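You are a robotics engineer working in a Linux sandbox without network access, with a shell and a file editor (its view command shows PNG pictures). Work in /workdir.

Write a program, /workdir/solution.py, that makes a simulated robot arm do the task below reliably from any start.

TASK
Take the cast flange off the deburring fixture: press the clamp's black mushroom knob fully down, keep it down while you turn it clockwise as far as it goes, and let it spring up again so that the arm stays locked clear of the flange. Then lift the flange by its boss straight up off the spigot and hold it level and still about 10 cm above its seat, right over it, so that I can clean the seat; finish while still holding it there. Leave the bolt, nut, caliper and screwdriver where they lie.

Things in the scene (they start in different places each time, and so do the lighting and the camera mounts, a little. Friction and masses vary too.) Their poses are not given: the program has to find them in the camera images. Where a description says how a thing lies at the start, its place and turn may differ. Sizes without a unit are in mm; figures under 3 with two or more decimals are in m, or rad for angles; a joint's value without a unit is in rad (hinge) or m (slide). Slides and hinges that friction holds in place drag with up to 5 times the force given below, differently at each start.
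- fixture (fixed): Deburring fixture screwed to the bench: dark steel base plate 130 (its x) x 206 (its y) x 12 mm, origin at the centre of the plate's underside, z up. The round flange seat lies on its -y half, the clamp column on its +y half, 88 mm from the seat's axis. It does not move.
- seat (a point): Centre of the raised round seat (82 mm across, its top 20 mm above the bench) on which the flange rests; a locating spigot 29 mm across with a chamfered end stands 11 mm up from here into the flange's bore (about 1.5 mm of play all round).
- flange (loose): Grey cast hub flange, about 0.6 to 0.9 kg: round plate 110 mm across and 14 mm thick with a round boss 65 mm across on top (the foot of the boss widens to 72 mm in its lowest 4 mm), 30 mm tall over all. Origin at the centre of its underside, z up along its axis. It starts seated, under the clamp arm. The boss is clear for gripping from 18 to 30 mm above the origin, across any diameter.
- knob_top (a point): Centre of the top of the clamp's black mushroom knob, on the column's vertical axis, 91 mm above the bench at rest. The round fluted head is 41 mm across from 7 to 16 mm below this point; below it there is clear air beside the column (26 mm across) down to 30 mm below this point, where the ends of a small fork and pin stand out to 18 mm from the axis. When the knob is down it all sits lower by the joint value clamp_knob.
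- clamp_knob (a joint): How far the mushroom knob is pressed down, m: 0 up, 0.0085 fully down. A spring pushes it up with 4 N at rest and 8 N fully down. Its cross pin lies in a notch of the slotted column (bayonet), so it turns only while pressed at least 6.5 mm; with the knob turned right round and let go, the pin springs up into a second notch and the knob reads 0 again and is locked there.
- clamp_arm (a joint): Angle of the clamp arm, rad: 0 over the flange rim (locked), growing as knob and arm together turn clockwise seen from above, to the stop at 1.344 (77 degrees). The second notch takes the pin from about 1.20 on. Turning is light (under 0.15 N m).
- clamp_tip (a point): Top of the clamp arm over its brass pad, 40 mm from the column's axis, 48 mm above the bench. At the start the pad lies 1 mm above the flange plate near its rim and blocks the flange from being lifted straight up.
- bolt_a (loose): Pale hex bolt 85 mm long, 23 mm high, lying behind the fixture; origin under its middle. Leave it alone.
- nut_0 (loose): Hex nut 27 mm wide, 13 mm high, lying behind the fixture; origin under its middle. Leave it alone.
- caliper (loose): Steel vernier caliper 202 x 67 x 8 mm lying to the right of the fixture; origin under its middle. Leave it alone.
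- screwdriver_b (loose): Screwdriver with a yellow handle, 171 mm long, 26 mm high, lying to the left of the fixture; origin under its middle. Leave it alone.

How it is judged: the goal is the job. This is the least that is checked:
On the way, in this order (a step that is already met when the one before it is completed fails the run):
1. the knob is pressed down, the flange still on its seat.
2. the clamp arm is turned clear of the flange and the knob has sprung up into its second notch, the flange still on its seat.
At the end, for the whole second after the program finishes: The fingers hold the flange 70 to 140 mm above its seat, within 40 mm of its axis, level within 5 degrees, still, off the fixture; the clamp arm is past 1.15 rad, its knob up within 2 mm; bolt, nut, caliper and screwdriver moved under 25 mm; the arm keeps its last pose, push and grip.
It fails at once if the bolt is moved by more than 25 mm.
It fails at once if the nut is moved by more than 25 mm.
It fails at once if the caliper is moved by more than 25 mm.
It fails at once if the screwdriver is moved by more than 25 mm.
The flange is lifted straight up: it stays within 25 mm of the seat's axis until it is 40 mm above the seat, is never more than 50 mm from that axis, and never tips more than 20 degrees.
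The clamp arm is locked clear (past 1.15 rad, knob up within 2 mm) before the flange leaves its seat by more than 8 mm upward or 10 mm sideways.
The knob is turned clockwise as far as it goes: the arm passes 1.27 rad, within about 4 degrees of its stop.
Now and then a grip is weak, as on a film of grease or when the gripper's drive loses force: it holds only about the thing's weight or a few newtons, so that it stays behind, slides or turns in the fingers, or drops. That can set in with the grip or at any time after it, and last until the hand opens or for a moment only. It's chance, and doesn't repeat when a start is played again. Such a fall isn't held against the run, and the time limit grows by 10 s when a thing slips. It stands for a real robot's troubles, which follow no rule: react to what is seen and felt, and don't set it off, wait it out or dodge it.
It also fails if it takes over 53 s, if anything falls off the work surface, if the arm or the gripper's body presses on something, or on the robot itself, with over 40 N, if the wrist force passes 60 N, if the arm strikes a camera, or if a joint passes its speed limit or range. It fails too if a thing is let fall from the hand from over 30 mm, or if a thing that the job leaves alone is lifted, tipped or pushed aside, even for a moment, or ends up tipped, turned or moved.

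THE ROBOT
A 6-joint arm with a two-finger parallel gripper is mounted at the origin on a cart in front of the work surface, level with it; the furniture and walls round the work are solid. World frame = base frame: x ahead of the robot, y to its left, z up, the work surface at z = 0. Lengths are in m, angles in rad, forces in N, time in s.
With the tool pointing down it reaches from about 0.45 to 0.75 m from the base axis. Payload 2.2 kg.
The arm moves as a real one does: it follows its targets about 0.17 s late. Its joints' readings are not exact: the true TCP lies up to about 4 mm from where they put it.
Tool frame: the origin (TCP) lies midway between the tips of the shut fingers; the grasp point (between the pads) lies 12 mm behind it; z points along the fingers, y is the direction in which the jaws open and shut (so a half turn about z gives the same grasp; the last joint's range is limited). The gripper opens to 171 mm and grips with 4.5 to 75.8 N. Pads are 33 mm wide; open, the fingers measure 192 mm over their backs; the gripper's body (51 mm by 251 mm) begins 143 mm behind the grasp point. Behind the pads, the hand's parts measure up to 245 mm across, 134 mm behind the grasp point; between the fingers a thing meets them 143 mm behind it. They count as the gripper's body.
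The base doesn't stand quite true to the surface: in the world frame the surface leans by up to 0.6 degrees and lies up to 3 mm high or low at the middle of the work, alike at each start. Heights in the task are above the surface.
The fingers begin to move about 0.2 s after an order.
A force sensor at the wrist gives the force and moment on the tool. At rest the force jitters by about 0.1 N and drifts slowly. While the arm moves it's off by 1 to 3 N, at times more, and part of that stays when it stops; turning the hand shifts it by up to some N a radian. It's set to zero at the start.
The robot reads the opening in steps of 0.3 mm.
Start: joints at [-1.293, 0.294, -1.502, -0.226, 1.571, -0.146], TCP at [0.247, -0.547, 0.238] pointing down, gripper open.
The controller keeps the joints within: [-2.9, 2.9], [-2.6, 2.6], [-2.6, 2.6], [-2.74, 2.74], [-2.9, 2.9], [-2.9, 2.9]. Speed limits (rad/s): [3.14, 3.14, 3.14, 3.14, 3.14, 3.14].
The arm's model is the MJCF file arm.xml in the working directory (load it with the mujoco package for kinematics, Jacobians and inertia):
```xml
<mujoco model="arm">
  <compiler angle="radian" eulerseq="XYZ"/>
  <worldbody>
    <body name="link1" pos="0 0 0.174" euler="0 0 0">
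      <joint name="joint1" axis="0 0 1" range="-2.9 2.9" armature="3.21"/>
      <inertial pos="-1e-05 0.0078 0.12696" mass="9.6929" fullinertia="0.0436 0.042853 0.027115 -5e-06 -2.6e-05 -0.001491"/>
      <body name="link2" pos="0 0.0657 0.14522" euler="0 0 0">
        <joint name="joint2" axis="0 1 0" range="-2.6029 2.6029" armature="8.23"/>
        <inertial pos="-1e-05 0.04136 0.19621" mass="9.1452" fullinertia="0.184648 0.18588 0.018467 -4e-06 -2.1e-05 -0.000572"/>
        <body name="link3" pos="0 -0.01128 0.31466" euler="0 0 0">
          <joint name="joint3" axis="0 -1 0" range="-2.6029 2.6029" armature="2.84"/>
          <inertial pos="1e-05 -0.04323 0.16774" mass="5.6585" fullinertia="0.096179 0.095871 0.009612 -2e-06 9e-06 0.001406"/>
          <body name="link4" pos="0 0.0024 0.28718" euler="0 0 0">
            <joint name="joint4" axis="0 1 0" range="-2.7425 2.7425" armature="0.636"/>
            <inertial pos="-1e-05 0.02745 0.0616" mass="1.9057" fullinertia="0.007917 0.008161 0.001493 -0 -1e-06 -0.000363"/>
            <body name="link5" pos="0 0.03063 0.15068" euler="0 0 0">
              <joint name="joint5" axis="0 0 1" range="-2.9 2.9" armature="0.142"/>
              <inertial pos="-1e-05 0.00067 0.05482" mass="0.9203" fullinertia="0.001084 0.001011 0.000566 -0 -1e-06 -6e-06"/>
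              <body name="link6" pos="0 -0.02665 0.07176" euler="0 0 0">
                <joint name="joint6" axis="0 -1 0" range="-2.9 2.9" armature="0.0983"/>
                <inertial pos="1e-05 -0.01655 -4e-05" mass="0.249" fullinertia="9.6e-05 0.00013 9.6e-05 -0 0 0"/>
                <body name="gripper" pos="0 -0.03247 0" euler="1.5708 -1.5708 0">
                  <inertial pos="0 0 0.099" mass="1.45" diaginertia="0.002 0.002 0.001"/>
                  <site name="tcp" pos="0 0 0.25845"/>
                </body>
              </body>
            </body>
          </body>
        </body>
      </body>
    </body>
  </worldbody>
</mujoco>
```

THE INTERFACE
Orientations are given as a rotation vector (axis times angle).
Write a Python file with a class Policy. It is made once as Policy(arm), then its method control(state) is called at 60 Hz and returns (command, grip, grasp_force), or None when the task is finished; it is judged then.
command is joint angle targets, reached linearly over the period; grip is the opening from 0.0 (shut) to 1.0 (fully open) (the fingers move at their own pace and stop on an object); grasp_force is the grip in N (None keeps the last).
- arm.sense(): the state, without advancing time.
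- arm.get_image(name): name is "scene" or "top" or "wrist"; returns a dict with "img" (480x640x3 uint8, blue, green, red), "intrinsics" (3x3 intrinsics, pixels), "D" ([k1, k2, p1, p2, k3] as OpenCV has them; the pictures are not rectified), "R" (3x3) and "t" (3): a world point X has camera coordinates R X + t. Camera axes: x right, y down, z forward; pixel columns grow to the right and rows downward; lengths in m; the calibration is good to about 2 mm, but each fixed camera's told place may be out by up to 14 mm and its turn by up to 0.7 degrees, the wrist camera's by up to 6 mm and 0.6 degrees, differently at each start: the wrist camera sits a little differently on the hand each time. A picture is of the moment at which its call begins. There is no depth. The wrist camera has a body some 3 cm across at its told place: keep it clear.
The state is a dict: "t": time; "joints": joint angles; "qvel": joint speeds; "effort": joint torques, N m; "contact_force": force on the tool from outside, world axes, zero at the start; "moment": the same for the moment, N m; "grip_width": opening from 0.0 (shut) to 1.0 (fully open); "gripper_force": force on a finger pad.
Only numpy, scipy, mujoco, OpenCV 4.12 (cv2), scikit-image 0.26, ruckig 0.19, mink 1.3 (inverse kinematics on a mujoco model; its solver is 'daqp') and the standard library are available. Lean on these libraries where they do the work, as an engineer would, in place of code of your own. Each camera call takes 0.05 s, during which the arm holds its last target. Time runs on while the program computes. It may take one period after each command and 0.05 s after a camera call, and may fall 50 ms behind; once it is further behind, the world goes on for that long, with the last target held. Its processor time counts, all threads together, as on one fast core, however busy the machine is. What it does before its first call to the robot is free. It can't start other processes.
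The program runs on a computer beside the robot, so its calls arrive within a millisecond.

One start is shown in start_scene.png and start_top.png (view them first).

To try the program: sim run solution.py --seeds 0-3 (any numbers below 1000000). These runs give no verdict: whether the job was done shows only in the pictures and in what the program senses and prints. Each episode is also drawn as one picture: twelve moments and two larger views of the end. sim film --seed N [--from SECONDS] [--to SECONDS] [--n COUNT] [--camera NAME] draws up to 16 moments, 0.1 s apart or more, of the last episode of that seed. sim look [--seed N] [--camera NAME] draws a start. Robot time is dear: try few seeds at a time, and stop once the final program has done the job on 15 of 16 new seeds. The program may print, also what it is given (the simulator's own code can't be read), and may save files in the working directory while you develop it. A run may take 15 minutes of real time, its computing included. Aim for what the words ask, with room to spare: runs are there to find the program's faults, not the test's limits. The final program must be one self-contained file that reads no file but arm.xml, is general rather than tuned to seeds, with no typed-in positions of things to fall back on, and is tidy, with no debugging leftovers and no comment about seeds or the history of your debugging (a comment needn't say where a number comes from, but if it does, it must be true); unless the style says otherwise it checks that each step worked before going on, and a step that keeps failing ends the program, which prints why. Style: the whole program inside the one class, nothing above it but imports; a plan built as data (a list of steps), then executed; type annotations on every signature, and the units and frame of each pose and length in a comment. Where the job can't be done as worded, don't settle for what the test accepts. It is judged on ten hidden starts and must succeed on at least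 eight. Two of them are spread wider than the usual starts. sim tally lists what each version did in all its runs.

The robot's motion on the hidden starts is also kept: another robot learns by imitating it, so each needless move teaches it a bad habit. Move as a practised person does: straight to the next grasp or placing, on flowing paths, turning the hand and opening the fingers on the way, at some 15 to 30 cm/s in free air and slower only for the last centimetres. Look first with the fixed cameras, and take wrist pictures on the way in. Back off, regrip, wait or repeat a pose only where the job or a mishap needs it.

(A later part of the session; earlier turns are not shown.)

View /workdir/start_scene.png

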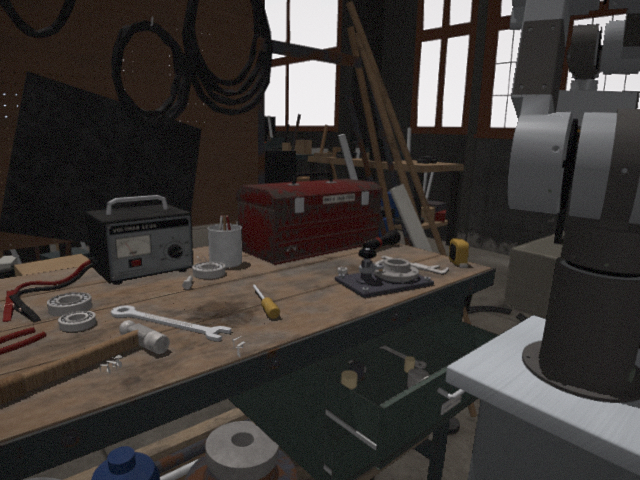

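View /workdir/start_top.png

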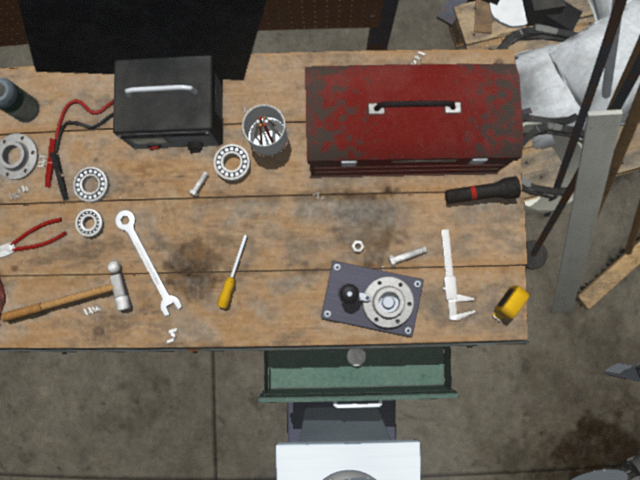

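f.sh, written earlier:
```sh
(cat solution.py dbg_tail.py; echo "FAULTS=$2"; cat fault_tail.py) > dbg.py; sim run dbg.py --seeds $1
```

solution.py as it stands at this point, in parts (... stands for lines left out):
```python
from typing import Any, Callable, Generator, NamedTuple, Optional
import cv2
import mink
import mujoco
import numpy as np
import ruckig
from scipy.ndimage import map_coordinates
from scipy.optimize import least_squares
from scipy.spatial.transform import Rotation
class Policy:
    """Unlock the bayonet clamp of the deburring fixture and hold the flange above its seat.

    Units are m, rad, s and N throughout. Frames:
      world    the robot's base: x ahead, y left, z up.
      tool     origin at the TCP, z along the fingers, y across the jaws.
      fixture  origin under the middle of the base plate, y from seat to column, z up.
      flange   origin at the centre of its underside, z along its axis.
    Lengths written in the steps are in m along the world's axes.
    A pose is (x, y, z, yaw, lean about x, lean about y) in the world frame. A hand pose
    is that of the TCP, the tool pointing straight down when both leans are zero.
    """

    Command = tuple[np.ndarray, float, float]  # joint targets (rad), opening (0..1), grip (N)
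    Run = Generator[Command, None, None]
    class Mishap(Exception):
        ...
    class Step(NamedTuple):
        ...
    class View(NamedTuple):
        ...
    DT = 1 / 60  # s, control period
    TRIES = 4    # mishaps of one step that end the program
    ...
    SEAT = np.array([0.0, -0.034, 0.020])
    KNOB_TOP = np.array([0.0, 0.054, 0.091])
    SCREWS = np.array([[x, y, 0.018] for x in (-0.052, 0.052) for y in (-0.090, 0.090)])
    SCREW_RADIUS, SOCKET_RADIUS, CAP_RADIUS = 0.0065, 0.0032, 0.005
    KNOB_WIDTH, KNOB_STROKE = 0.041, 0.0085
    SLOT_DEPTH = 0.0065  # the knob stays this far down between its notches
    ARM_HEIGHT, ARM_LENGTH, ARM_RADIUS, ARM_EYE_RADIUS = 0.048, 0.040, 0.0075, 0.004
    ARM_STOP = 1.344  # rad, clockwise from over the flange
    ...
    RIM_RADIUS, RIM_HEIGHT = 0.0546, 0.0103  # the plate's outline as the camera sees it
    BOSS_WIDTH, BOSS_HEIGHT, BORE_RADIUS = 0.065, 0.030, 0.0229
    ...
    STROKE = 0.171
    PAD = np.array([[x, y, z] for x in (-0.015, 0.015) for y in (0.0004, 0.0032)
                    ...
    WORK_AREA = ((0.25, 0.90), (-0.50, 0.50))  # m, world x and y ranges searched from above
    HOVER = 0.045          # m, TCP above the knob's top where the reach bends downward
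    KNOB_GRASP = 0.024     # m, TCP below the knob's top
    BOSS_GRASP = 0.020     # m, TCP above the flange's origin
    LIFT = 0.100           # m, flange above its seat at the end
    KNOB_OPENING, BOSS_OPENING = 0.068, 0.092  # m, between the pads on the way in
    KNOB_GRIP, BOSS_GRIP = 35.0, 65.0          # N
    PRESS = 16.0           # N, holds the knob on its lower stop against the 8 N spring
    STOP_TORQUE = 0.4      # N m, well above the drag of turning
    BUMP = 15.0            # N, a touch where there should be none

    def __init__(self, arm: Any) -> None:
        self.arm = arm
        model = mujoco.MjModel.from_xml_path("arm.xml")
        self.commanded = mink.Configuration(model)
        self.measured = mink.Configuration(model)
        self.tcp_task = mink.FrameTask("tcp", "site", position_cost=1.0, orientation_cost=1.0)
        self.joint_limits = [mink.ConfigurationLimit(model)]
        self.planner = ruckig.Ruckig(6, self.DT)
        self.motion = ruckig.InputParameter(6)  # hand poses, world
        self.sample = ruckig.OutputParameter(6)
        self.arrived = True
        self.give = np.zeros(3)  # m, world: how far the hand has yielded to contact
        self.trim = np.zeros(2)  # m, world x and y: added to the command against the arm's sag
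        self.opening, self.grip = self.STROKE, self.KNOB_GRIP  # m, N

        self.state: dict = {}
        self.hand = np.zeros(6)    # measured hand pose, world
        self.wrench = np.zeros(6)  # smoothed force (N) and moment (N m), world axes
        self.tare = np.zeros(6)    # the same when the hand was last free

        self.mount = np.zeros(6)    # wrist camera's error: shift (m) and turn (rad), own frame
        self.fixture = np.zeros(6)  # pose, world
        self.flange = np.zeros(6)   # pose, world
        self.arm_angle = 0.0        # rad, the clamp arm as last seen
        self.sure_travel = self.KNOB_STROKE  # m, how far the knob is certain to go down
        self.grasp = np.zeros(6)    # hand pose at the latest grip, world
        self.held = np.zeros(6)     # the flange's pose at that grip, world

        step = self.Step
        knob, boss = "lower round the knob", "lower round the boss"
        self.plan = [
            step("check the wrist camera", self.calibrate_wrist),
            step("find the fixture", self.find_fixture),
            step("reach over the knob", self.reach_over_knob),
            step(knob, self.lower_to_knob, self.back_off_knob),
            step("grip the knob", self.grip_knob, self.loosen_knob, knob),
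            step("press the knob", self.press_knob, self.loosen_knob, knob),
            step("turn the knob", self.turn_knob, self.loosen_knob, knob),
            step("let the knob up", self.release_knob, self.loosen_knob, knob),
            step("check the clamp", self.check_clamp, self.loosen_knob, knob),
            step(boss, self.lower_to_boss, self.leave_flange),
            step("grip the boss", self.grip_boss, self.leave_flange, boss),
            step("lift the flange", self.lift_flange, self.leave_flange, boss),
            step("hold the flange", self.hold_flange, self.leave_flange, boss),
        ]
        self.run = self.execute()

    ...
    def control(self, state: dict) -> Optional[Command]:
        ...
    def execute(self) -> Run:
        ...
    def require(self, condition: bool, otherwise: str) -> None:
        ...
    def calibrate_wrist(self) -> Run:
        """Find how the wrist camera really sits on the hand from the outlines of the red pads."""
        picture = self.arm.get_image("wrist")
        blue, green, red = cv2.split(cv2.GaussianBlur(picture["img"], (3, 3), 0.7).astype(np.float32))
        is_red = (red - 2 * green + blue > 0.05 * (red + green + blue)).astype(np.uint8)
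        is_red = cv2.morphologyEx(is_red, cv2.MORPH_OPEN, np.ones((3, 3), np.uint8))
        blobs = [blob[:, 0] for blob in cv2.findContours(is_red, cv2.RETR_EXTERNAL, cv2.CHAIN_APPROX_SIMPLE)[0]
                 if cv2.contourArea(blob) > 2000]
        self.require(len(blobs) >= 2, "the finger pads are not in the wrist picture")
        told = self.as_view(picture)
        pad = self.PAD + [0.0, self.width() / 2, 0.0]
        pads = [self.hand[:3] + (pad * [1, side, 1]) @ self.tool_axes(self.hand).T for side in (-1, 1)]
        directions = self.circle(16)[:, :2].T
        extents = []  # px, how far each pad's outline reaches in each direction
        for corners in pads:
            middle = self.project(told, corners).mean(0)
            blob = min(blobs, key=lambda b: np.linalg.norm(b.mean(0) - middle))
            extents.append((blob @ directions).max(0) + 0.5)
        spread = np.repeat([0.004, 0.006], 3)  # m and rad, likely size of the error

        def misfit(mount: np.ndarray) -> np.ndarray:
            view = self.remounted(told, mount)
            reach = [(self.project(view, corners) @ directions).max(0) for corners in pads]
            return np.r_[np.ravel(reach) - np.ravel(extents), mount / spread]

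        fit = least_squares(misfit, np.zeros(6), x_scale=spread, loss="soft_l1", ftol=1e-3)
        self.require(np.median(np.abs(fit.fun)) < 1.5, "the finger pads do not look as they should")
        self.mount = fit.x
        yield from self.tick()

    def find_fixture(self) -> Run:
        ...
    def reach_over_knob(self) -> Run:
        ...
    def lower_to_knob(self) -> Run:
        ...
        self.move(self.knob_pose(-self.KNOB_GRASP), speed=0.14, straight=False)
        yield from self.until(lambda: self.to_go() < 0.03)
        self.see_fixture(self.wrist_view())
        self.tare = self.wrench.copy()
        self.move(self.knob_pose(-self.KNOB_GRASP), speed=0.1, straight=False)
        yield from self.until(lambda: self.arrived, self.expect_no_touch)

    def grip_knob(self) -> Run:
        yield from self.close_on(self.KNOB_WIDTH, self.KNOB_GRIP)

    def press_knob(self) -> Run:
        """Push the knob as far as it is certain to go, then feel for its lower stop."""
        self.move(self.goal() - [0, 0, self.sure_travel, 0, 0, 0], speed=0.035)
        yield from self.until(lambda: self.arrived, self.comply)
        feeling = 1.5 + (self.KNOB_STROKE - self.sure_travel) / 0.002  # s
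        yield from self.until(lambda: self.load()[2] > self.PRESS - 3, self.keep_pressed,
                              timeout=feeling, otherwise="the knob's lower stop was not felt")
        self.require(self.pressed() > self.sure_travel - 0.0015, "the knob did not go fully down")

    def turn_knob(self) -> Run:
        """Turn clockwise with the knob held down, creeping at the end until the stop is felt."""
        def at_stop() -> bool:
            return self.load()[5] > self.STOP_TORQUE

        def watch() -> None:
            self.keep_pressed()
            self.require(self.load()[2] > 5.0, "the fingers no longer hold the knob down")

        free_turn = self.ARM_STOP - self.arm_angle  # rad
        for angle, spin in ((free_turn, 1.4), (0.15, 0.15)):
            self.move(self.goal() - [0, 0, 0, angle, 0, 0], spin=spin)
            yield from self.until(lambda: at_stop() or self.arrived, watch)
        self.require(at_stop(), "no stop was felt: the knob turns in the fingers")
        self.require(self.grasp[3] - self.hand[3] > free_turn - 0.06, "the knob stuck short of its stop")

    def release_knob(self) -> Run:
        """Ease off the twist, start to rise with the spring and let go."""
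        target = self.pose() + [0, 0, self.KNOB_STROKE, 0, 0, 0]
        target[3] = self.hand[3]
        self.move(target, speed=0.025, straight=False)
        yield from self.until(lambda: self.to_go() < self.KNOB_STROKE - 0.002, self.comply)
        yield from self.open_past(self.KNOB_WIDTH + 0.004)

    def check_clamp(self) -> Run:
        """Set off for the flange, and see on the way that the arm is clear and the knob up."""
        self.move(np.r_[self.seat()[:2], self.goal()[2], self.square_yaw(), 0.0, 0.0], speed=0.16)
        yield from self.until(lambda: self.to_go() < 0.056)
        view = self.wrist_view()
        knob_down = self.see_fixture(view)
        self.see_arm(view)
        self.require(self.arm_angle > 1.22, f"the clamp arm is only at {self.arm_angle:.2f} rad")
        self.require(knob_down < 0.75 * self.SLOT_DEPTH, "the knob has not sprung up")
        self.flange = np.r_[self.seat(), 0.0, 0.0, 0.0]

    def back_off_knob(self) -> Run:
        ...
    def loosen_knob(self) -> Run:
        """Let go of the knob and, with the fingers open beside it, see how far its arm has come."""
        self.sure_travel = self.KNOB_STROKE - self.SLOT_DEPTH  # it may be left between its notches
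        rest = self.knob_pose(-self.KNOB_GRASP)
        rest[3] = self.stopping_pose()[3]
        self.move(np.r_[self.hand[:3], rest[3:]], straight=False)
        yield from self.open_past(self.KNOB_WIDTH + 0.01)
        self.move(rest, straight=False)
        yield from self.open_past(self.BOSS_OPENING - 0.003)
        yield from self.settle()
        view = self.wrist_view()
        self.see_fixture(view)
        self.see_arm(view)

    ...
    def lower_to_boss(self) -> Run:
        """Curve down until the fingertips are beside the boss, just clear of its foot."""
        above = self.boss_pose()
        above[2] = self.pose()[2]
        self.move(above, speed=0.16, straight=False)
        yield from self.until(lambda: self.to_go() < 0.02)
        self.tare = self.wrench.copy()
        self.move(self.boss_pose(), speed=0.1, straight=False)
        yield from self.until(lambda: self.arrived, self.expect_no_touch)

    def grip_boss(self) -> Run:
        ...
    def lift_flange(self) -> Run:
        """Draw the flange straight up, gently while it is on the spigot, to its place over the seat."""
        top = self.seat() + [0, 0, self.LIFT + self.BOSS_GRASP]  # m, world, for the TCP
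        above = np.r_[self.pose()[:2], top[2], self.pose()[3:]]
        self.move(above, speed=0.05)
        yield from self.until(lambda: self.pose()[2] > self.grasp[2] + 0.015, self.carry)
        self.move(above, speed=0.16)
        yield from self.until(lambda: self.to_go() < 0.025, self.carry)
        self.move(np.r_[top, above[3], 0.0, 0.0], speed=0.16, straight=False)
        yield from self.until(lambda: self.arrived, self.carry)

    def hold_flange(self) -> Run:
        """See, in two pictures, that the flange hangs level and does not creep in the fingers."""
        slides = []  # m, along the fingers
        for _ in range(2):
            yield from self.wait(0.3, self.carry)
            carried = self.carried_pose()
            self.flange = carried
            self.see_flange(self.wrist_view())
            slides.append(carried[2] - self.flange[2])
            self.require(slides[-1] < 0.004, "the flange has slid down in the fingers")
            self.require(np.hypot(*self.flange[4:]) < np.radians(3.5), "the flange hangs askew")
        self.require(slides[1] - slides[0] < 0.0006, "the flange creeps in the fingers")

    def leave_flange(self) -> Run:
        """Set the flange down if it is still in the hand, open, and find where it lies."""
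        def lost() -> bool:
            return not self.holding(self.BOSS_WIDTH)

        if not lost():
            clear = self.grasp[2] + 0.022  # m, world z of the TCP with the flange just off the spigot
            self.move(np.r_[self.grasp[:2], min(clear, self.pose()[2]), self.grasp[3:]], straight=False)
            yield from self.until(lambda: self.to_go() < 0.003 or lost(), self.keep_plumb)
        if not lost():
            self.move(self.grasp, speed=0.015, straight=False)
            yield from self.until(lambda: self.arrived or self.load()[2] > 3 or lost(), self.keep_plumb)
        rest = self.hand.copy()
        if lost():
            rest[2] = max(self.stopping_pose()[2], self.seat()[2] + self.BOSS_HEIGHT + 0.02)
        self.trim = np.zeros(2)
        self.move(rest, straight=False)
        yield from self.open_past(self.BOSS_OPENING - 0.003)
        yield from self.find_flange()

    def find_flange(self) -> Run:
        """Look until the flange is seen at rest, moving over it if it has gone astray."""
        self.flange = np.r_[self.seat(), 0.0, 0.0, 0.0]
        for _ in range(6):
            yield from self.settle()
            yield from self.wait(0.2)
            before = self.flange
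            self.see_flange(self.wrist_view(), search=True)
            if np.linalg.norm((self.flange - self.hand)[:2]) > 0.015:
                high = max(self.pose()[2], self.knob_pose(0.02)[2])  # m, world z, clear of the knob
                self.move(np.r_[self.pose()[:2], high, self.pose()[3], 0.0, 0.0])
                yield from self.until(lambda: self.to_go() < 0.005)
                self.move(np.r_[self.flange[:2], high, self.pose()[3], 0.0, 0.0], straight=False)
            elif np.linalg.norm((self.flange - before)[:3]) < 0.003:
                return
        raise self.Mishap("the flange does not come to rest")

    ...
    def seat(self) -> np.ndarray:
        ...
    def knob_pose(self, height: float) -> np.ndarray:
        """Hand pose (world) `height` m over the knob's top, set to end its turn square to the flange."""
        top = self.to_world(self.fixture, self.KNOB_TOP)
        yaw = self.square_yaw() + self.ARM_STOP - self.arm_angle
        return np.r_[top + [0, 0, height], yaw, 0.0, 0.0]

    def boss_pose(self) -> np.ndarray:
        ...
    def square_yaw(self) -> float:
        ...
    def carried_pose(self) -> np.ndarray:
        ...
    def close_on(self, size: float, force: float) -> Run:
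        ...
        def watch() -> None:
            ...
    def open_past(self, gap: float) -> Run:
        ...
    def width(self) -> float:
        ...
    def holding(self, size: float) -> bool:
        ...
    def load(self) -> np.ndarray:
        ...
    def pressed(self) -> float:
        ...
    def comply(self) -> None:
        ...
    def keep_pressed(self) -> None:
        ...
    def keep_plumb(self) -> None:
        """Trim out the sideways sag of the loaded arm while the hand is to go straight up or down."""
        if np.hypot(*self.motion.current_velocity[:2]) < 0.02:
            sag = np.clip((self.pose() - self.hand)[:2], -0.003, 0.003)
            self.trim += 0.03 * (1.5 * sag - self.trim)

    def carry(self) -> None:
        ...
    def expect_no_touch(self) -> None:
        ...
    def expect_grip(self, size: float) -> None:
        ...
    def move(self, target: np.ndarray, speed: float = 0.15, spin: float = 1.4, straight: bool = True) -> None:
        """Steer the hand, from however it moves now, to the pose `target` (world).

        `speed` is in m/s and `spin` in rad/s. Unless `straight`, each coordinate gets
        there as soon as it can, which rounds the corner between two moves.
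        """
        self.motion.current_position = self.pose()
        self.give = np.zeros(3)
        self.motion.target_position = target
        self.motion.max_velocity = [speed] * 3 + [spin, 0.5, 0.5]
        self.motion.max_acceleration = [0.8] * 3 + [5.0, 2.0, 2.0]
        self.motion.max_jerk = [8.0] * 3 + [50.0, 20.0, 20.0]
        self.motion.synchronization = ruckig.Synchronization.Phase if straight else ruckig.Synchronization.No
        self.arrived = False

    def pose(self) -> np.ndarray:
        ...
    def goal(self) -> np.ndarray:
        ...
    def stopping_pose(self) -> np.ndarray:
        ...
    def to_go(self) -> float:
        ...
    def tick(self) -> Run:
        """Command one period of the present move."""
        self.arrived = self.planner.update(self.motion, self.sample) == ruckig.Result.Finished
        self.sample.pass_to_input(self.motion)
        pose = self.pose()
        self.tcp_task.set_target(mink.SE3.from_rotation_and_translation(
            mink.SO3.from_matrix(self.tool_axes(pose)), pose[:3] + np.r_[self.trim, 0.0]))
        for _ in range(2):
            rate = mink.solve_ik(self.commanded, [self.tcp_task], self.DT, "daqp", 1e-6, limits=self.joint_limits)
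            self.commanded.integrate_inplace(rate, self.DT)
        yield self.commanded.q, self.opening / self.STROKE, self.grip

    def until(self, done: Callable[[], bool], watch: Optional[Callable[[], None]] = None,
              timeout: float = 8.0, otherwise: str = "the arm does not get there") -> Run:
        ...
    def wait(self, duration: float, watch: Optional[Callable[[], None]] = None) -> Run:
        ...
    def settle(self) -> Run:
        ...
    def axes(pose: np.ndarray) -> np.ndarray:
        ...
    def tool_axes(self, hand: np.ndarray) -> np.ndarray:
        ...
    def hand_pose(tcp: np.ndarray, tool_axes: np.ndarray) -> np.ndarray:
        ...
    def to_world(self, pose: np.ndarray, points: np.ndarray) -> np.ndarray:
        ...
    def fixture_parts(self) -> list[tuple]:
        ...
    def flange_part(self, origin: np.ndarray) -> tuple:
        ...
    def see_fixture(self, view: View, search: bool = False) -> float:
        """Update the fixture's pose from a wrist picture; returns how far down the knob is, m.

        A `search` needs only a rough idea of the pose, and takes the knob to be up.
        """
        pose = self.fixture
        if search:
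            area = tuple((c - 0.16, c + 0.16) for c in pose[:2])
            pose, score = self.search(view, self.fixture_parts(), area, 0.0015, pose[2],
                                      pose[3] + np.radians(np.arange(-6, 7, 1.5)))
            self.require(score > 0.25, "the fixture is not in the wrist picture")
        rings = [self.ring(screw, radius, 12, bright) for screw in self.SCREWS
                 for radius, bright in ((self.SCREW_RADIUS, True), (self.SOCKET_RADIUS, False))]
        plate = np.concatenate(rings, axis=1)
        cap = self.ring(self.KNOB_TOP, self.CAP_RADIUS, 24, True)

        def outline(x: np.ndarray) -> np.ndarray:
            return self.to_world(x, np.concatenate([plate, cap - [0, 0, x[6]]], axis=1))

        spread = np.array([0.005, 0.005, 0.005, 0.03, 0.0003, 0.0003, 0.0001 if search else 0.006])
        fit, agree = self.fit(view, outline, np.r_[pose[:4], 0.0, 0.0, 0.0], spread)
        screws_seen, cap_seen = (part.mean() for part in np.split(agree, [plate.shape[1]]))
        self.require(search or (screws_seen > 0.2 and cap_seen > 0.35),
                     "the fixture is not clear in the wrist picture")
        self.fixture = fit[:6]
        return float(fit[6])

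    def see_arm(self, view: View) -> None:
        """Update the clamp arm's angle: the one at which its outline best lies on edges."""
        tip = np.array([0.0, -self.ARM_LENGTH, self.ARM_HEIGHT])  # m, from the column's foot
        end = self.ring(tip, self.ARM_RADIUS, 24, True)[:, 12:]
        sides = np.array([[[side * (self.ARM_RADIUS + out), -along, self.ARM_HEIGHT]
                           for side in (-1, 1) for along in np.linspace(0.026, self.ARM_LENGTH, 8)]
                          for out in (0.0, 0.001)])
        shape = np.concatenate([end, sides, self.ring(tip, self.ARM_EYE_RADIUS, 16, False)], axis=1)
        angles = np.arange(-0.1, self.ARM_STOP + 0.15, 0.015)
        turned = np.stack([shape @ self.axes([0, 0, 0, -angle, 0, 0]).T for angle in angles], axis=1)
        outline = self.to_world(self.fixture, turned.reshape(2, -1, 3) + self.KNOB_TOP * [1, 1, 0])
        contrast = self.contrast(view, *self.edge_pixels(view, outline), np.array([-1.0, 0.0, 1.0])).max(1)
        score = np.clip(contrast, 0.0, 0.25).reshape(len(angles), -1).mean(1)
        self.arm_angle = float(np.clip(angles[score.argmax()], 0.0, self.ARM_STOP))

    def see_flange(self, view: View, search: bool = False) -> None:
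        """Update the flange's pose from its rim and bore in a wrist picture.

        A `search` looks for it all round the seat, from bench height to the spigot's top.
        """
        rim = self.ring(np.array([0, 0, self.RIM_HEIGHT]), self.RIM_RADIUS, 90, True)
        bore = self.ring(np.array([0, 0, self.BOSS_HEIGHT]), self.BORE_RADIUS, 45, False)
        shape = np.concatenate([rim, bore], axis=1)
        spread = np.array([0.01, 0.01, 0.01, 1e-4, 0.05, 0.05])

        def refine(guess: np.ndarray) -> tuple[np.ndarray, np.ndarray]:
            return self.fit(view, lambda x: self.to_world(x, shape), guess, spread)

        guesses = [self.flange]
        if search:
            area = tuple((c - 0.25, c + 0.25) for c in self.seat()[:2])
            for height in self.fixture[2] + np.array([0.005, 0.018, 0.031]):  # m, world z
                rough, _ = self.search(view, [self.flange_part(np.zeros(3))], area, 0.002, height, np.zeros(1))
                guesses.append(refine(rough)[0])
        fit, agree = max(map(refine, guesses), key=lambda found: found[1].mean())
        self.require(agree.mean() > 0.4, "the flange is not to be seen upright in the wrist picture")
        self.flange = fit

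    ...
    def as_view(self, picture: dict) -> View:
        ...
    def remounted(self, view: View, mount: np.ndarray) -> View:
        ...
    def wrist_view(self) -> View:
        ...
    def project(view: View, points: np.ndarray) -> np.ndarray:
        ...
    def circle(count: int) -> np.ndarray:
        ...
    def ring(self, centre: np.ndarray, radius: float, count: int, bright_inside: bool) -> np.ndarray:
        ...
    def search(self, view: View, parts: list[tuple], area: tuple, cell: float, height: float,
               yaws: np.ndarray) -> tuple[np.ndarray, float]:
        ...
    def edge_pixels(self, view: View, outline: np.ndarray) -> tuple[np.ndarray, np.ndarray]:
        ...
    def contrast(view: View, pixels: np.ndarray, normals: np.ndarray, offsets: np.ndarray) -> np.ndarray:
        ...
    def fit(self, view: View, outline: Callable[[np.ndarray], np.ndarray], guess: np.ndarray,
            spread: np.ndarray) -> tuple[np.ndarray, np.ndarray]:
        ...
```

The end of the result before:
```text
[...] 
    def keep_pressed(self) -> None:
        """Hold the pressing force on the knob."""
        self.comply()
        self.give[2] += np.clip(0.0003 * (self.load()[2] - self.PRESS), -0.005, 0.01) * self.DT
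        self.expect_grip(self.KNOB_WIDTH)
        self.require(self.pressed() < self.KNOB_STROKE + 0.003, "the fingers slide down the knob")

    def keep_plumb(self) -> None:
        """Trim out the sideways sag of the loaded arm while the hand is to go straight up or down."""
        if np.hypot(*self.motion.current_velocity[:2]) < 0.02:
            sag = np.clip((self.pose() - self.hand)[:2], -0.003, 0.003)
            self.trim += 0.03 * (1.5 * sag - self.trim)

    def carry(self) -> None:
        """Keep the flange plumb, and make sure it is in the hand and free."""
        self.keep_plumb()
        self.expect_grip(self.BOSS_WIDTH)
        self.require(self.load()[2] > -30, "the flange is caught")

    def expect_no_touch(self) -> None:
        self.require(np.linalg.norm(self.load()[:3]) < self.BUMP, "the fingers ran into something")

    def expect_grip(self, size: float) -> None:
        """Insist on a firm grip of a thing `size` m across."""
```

```bash
cd /workdir; python - <<'E'
import pickle,glob,numpy as np
for f in sorted(glob.glob('d/r_*')):
    log,_=pickle.load(open(f,'rb'));L=[l for l in log if l['step']=='turn the knob']
    m=np.array([l['load'][5] for l in L]);fz=np.array([l['load'][2] for l in L])
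    print('drag med %.2f p90 %.2f  Fz min %.1f  turned %.3f'%(np.median(m),np.percentile(m,90),fz.min(),L[0]['hand'][3]-L[-1]['hand'][3]))
s=open('solution.py').read()
def rep(a,b,n=1):
    global s
    assert s.count(a)==n,(a,s.count(a))
    s=s.replace(a,b)
def between(a,b,new):
    global s
    i=s.index(a);j=s.index(b,i);s=s[:i]+new+s[j:]
between("    def turn_knob","    def release_knob",'''    def turn_knob(self) -> Run:
        """Turn clockwise with the knob held down, creeping at the end until the stop is felt."""
        torques = [0.0]  # N m, against the turn

        def watch() -> None:
            self.keep_pressed()
            self.require(self.load()[2] > 5.0, "the fingers no longer hold the knob down")
            torques.append(self.load()[5])

        free_turn = self.ARM_STOP - self.arm_angle  # rad
        self.move(self.goal() - [0, 0, 0, free_turn, 0, 0])
        yield from self.until(lambda: self.arrived or torques[-1] > self.MOST_TORQUE, watch)
        stop = min(np.median(torques) + self.STOP_TORQUE, self.MOST_TORQUE)  # N m
        self.move(self.goal() - [0, 0, 0, 0.15, 0, 0], spin=0.15)
        yield from self.until(lambda: self.arrived or torques[-1] > stop, watch)
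        self.require(torques[-1] > stop, "no stop was felt: the knob turns in the fingers")
        self.require(self.grasp[3] - self.hand[3] > free_turn - 0.06, "the knob stuck short of its stop")

''')
rep("    STOP_TORQUE = 0.4      # N m, well above the drag of turning\n","    STOP_TORQUE = 0.3      # N m, the rise over the drag of turning that marks the stop\n    MOST_TORQUE = 0.95     # N m, counts as the stop whatever the drag\n")
rep("self.arm_angle > 1.22","self.arm_angle > 1.275")
rep("target = self.pose() + [0, 0, self.KNOB_STROKE, 0, 0, 0]\n","target = self.pose() + [0, 0, self.KNOB_STROKE, 0, 0, 0]  # hand pose, world\n")
rep("rest = self.knob_pose(-self.KNOB_GRASP)\n","rest = self.knob_pose(-self.KNOB_GRASP)  # hand pose, world\n")
rep("above = self.boss_pose()\n","above = self.boss_pose()  # hand pose, world\n")
rep("top[2], self.pose()[3:]]\n","top[2], self.pose()[3:]]  # hand pose, world\n")
rep("carried = self.carried_pose()\n","carried = self.carried_pose()  # flange pose, world\n")
rep("rest = self.hand.copy()\n","rest = self.hand.copy()  # hand pose, world\n")
rep("before = self.flange\n","before = self.flange  # pose, world\n")
rep("top = self.to_world(self.fixture, self.KNOB_TOP)\n","top = self.to_world(self.fixture, self.KNOB_TOP)  # m, world\n")
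rep("knob_down = self.see_fixture(view)\n","knob_down = self.see_fixture(view)  # m\n")
rep("        pose = self.fixture\n","        pose = self.fixture  # world\n")
rep("        pose = self.pose()\n","        pose = self.pose()  # hand pose, world\n")
rep("guesses = [self.flange]\n","guesses = [self.flange]  # poses, world\n")
rep("[0.0, self.width() / 2, 0.0]\n","[0.0, self.width() / 2, 0.0]  # m, tool frame; `pads` are both, in the world\n")
rep("# m, from the column's foot","# m, fixture axes, from the column's foot")
rep("shape = np.concatenate([rim, bore], axis=1)\n","shape = np.concatenate([rim, bore], axis=1)  # m, flange frame\n")
rep("plate = np.concatenate(rings, axis=1)\n","plate = np.concatenate(rings, axis=1)  # m, fixture frame, as is `cap`\n")
rep("        spread = np.array([0.005, 0.005","        # The unknowns are the fixture's pose (m and rad, world) and the knob's travel (m).\n        spread = np.array([0.005, 0.005")
rep("1e-4, 0.05, 0.05])\n","1e-4, 0.05, 0.05])  # m and rad; its yaw does not show\n")
rep("sag = np.clip((self.pose() - self.hand)[:2], -0.003, 0.003)\n","sag = np.clip((self.pose() - self.hand)[:2], -0.003, 0.003)  # m, world x and y\n")
rep("[speed] * 3 + [spin, 0.5, 0.5]\n","[speed] * 3 + [spin, 0.5, 0.5]  # m and rad, as are the next two\n")
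rep("    def grip_knob(self) -> Run:\n","    def grip_knob(self) -> Run:\n        \"\"\"Grip the knob by its fluted head.\"\"\"\n")
rep("Lengths written in the steps are in m along the world's axes.","Distances in the steps are in m along the world's axes; finger gaps are in m along tool y.")
open('solution.py','w').write(s)
E
sim run solution.py --seeds 2000-2007
```

```text
drag med 0.05 p90 0.09  Fz min 12.7  turned 1.353
drag med 0.13 p90 0.14  Fz min 12.8  turned 1.349
drag med 0.12 p90 0.13  Fz min 12.2  turned 1.351
drag med 0.15 p90 0.17  Fz min 11.1  turned 1.350
drag med 0.11 p90 0.14  Fz min 5.8  turned 1.345
drag med 0.09 p90 0.11  Fz min 5.1  turned 1.346
drag med 0.14 p90 0.16  Fz min 13.1  turned 1.349
drag med 0.02 p90 0.05  Fz min 13.1  turned 1.352
drag med 0.15 p90 0.17  Fz min 11.5  turned 1.352
seed 2000: ran (11.63 s)
  peaks (forces smoothed over 0.04 s; joint_speed as a share of its limit): {'wrist_N': 21.43, 'joint_speed': 0.45}
  printed:
    Done: the clamp is locked clear and the flange is held above its seat.
seed 2001: ran (11.65 s)
  peaks (forces smoothed over 0.04 s; joint_speed as a share of its limit): {'wrist_N': 21.81, 'joint_speed': 0.45}
  printed:
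    Done: the clamp is locked clear and the flange is held above its seat.
seed 2002: ran (12.15 s)
  peaks (forces smoothed over 0.04 s; joint_speed as a share of its limit): {'wrist_N': 20.17, 'joint_speed': 0.45}
  printed:
    Done: the clamp is locked clear and the flange is held above its seat.
seed 2003: ran (12.13 s)
  peaks (forces smoothed over 0.04 s; joint_speed as a share of its limit): {'wrist_N': 19.86, 'joint_speed': 0.45}
  printed:
    Done: the clamp is locked clear and the flange is held above its seat.
seed 2004: ran (11.55 s)
  peaks (forces smoothed over 0.04 s; joint_speed as a share of its limit): {'wrist_N': 21.82, 'joint_speed': 0.45}
  printed:
    Done: the clamp is locked clear and the flange is held above its seat.
seed 2005: ran (11.58 s)
  peaks (forces smoothed over 0.04 s; joint_speed as a share of its limit): {'wrist_N': 21.73, 'joint_speed': 0.45}
  printed:
    Done: the clamp is locked clear and the flange is held above its seat.
seed 2006: ran (12.13 s)
  peaks (forces smoothed over 0.04 s; joint_speed as a share of its limit): {'wrist_N': 22.35, 'joint_speed': 0.45}
  printed:
    Done: the clamp is locked clear and the flange is held above its seat.
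seed 2007: ran (11.63 s)
  peaks (forces smoothed over 0.04 s; joint_speed as a share of its limit): {'wrist_N': 23.96, 'joint_speed': 0.45}
  printed:
    Done: the clamp is locked clear and the flange is held above its seat.
seed 2000 drawn, picture: /workdir/pics/film_24_2000.png
seed 2001 drawn, picture: /workdir/pics/film_24_2001.png
seed 2002 drawn, picture: /workdir/pics/film_24_2002.png
seed 2003 drawn, picture: /workdir/pics/film_24_2003.png
seed 2004 drawn, picture: /workdir/pics/film_24_2004.png
seed 2005 drawn, picture: /workdir/pics/film_24_2005.png
seed 2006 drawn, picture: /workdir/pics/film_24_2006.png
seed 2007 drawn, picture: /workdir/pics/film_24_2007.png
8 run
```

```bash
cd /workdir; sim run solution.py --seeds 2008-2015 | grep -v drawn; python - <<'E'
import cv2,glob,numpy as np
fs=sorted(glob.glob('pics/film_*_20[01][0-9].png'),key=lambda f:f[-8:]);print(len(fs))
for k in (0,1):
    o=[]
    for f in fs[8*k:8*k+8]:
        i=cv2.imread(f);a=i[675:].copy();a=np.hstack([a[:,100:500],a[:,720:1120],cv2.resize(i[500:660,1010:1140],(366,450),interpolation=cv2.INTER_CUBIC)])
        cv2.putText(a,f[-8:-4],(5,40),0,1,(0,255,0),2);o.append(cv2.resize(a,None,fx=.85,fy=.85))
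    cv2.imwrite(f'm{k}.png',np.vstack([np.hstack(o[j:j+2]) for j in range(0,8,2)]))
E
```

View /workdir/m0.png

View /workdir/m1.png

```text
seed 2008: ran (11.4 s, 0.05 s of it while the program computed)
  peaks (forces smoothed over 0.04 s; joint_speed as a share of its limit): {'wrist_N': 21.18, 'joint_speed': 0.45}
  printed:
    Done: the clamp is locked clear and the flange is held above its seat.
seed 2009: ran (12.13 s)
  peaks (forces smoothed over 0.04 s; joint_speed as a share of its limit): {'wrist_N': 22.18, 'joint_speed': 0.45}
  printed:
    Done: the clamp is locked clear and the flange is held above its seat.
seed 2010: ran (11.45 s)
  peaks (forces smoothed over 0.04 s; joint_speed as a share of its limit): {'wrist_N': 25.09, 'joint_speed': 0.45}
  printed:
    Done: the clamp is locked clear and the flange is held above its seat.
seed 2011: ran (11.7 s)
  peaks (forces smoothed over 0.04 s; joint_speed as a share of its limit): {'wrist_N': 21.32, 'joint_speed': 0.45}
  printed:
    Done: the clamp is locked clear and the flange is held above its seat.
seed 2012: ran (11.7 s)
  peaks (forces smoothed over 0.04 s; joint_speed as a share of its limit): {'wrist_N': 21.47, 'joint_speed': 0.45}
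  printed:
    Done: the clamp is locked clear and the flange is held above its seat.
seed 2013: ran (11.4 s)
  peaks (forces smoothed over 0.04 s; joint_speed as a share of its limit): {'wrist_N': 21.56, 'joint_speed': 0.45}
  printed:
    Done: the clamp is locked clear and the flange is held above its seat.
seed 2014: ran (11.97 s)
  peaks (forces smoothed over 0.04 s; joint_speed as a share of its limit): {'wrist_N': 21.51, 'joint_speed': 0.45}
  printed:
    Done: the clamp is locked clear and the flange is held above its seat.
seed 2015: ran (12.05 s, 0.05 s of it while the program computed)
  peaks (forces smoothed over 0.04 s; joint_speed as a share of its limit): {'wrist_N': 20.5, 'joint_speed': 0.45}
  printed:
    Done: the clamp is locked clear and the flange is held above its seat.
8 run
16
```

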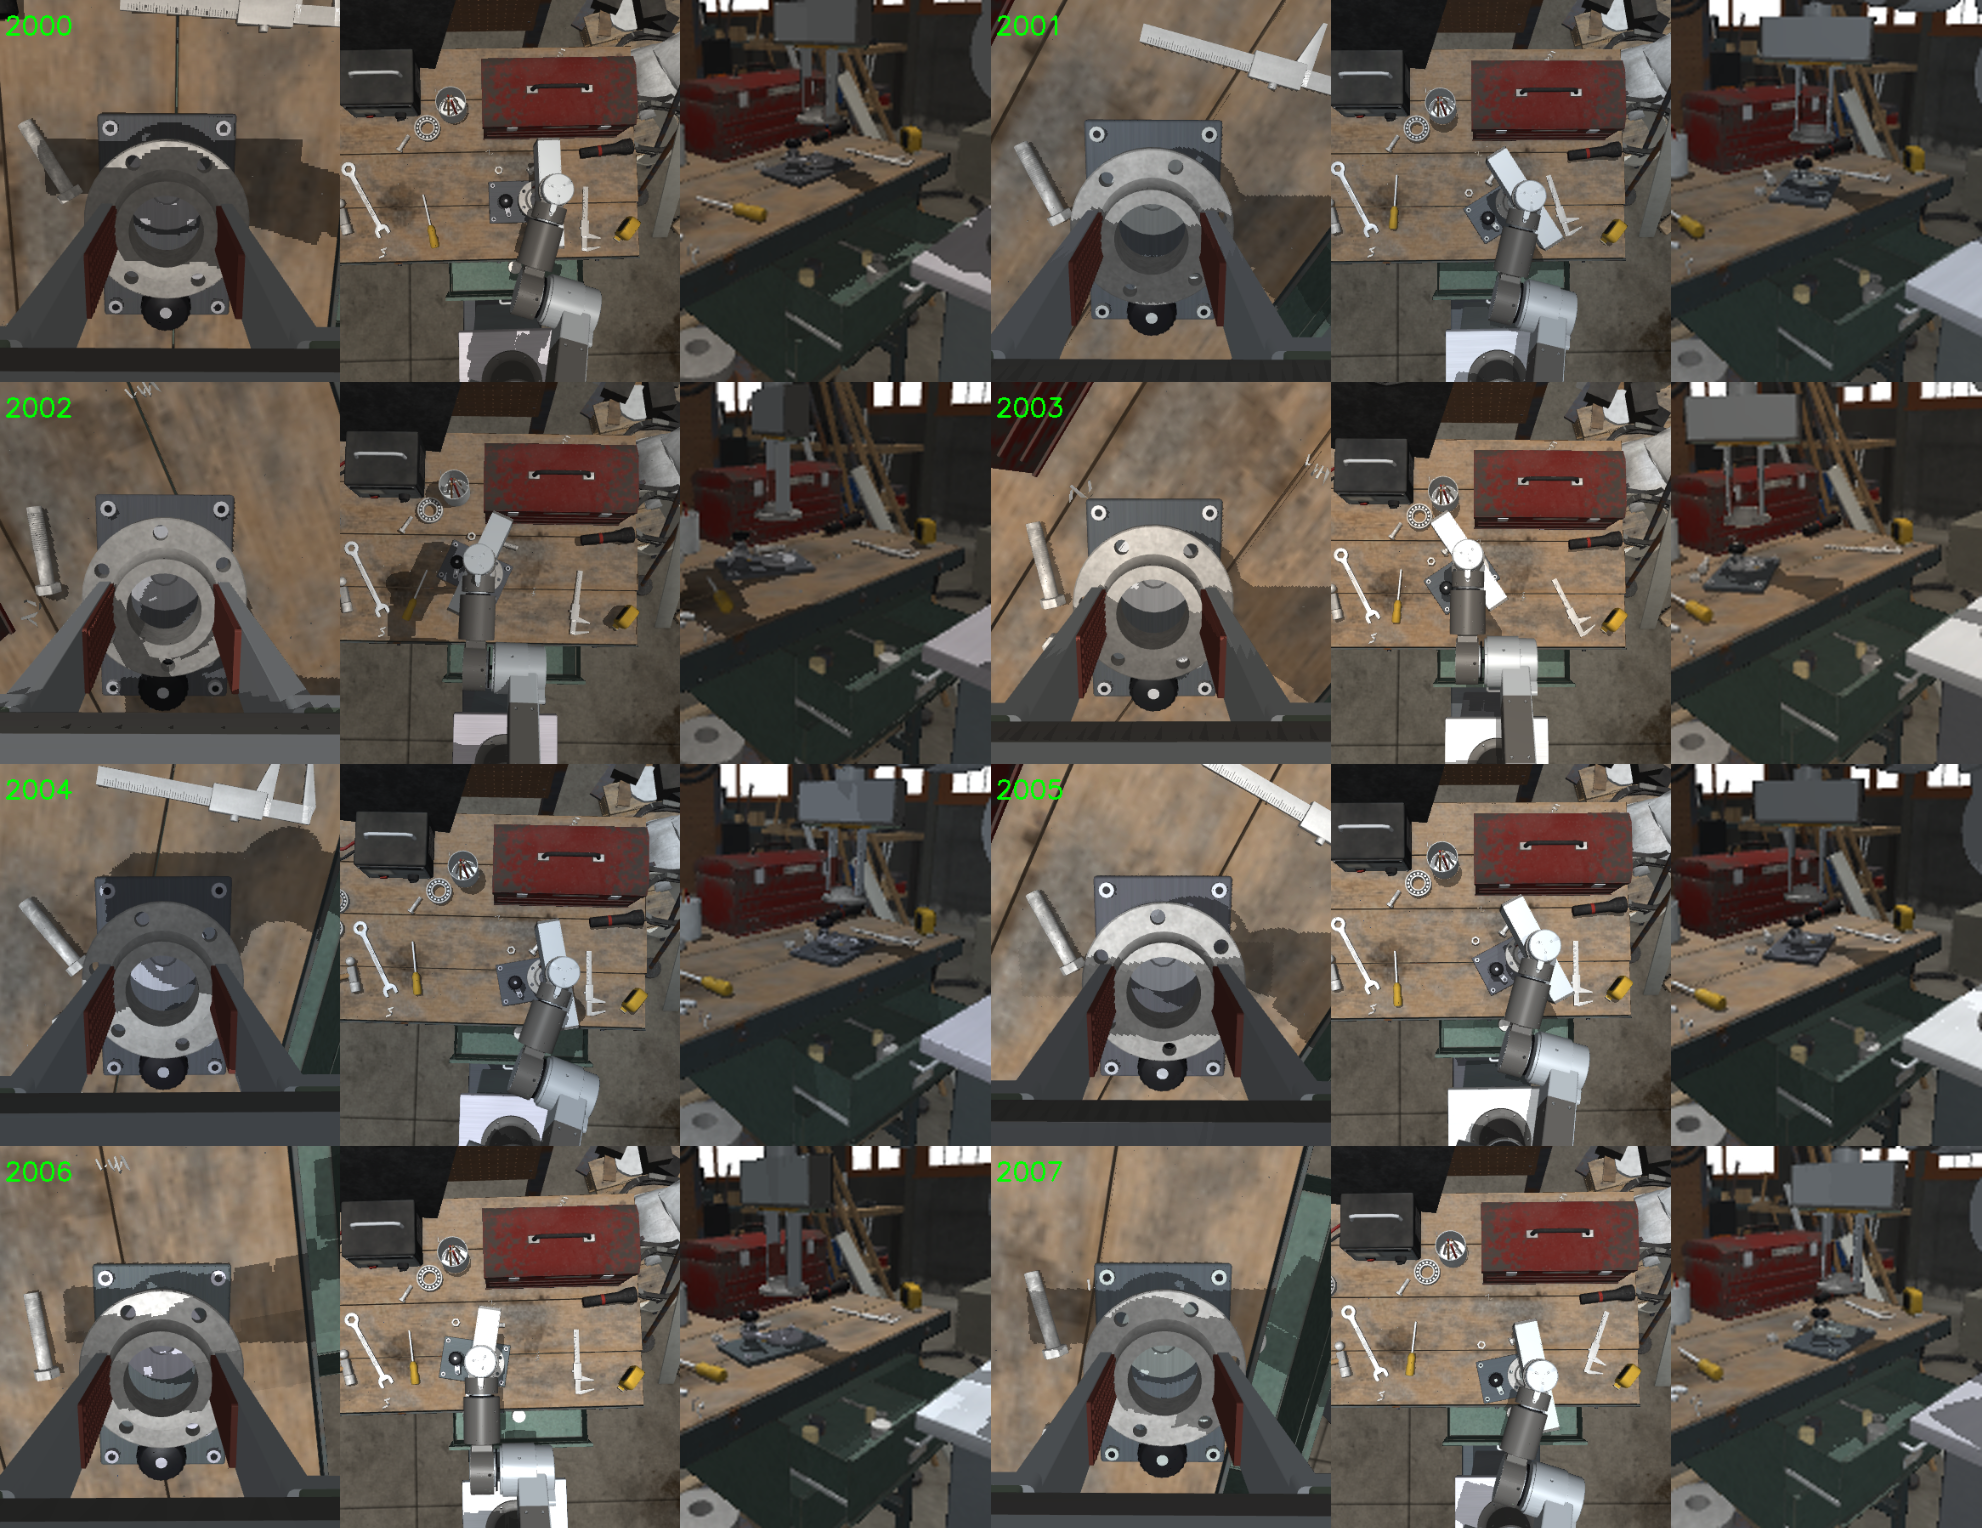

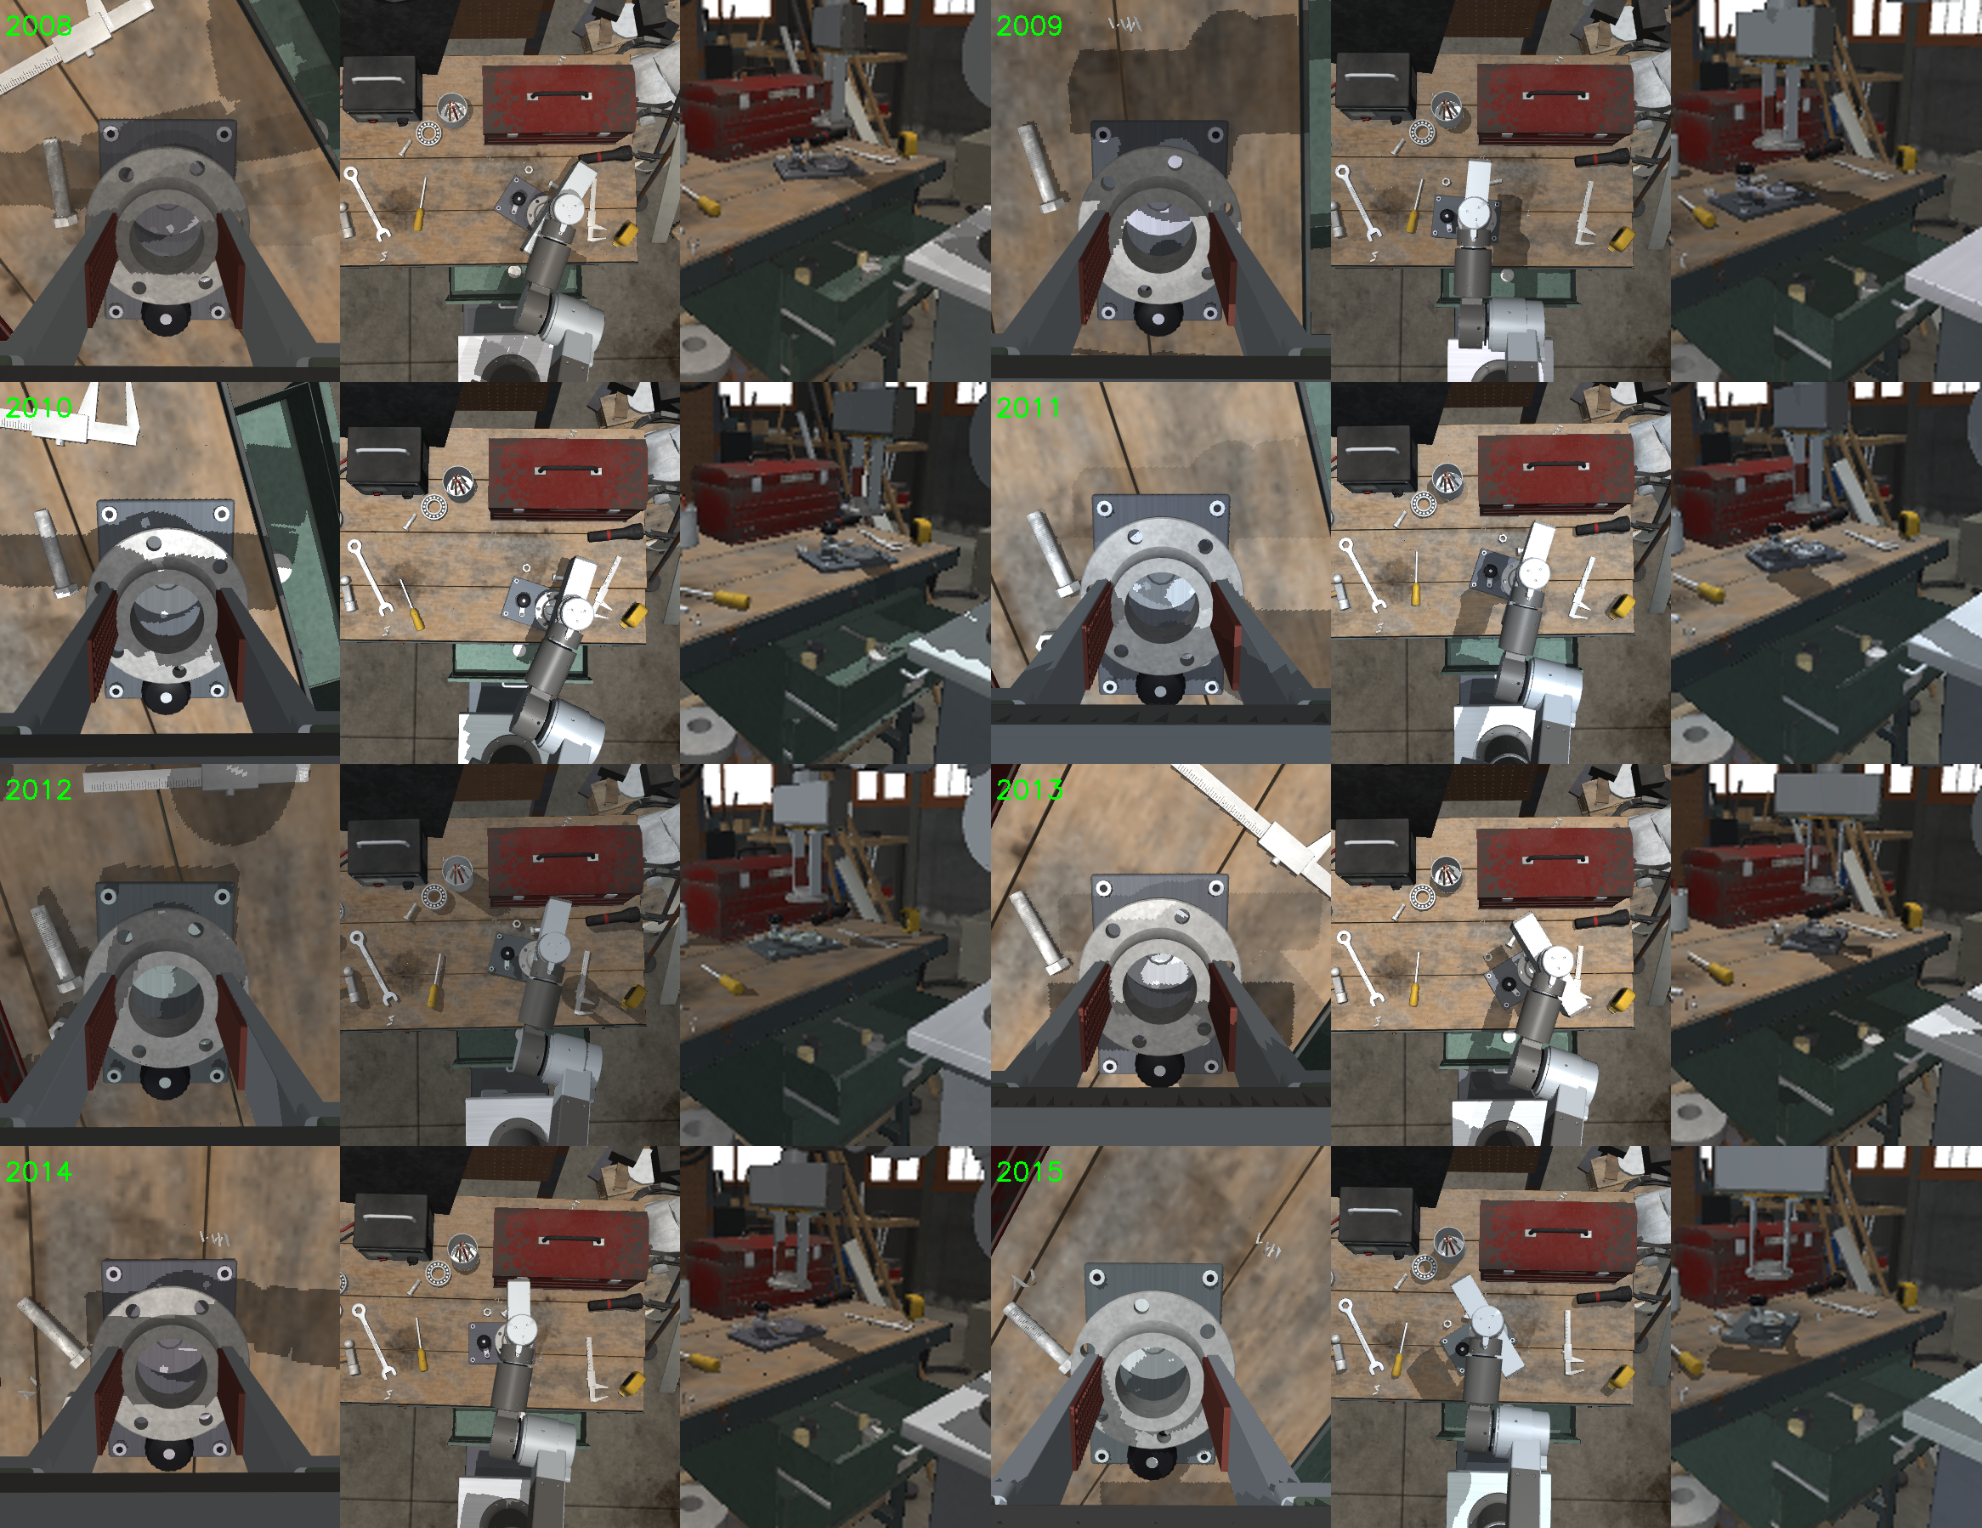

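```bash
cd /workdir; python - <<'E'
import ast
s=open('solution.py').read();t=ast.parse(s)
print({type(n).__name__ for n in t.body}, sum(isinstance(n,ast.ClassDef) for n in t.body))
print('unannotated:',[f.name for f in ast.walk(t) if isinstance(f,ast.FunctionDef) and (f.returns is None or any(a.annotation is None and a.arg!='self' for a in f.args.args))])
print('unused:',[f.name for f in ast.walk(t) if isinstance(f,ast.FunctionDef) and s.count(f.name)<2])
E
grep -n -i -E "seed|debug|pickle|open\(" solution.py; sim tally; mkdir -p scratch; mv d t?.py ba.py off.py rp.py pv.py lg.py probe?.py dbg*.py *_tail.py f.sh m*.png ?l.txt scratch/; rm -rf __pycache__; ls
```

```text
{'ClassDef', 'Import', 'ImportFrom'} 1
unannotated: []
unused: ['__init__']
versions 1-2: 4 runs
version 3, dbg.py: 1 runs, on seeds 1; peak wrist force 21 N, highest fall 0 mm, largest shift of a thing to be left alone 0 mm
version 4, dbg.py: 2 runs, on seeds 2-3; peak wrist force 22 N, highest fall 0 mm, largest shift of a thing to be left alone 0 mm
version 5, dbg.py: 1 runs, on seeds 111; peak wrist force 60 N, highest fall 0 mm, largest shift of a thing to be left alone 0 mm
version 6, dbg.py: 1 runs, on seeds 117; peak wrist force 24 N, highest fall 0 mm, largest shift of a thing to be left alone 0 mm
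version 7, dbg.py: 1 runs, on seeds 132; peak wrist force 61 N, highest fall 0 mm, largest shift of a thing to be left alone 0 mm
version 8, dbg.py: 1 runs, on seeds 111; peak wrist force 62 N, highest fall 0 mm, largest shift of a thing to be left alone 0 mm
version 9, dbg.py: 1 runs, on seeds 132; peak wrist force 22 N, highest fall 121 mm, largest shift of a thing to be left alone 0 mm
version 10, dbg.py: 1 runs, on seeds 111; peak wrist force 23 N, highest fall 2 mm, largest shift of a thing to be left alone 0 mm
version 11, dbg.py: 1 runs, on seeds 132; peak wrist force 23 N, highest fall 39 mm, largest shift of a thing to be left alone 0 mm
version 12, dbg.py: 1 runs, on seeds 106; peak wrist force 21 N, highest fall 62 mm, largest shift of a thing to be left alone 0 mm
version 13, dbg.py: 1 runs, on seeds 139; peak wrist force 24 N, highest fall 0 mm, largest shift of a thing to be left alone 0 mm
version 14, solution.py as it stands: 16 runs, on seeds 2000-2015; peak wrist force 25 N, highest fall 0 mm, largest shift of a thing to be left alone 0 mm
arm.xml
pics
scratch
solution.py
start_scene.png
start_top.png
mv: cannot stat 'dbg_tail.py': No such file or directory
```

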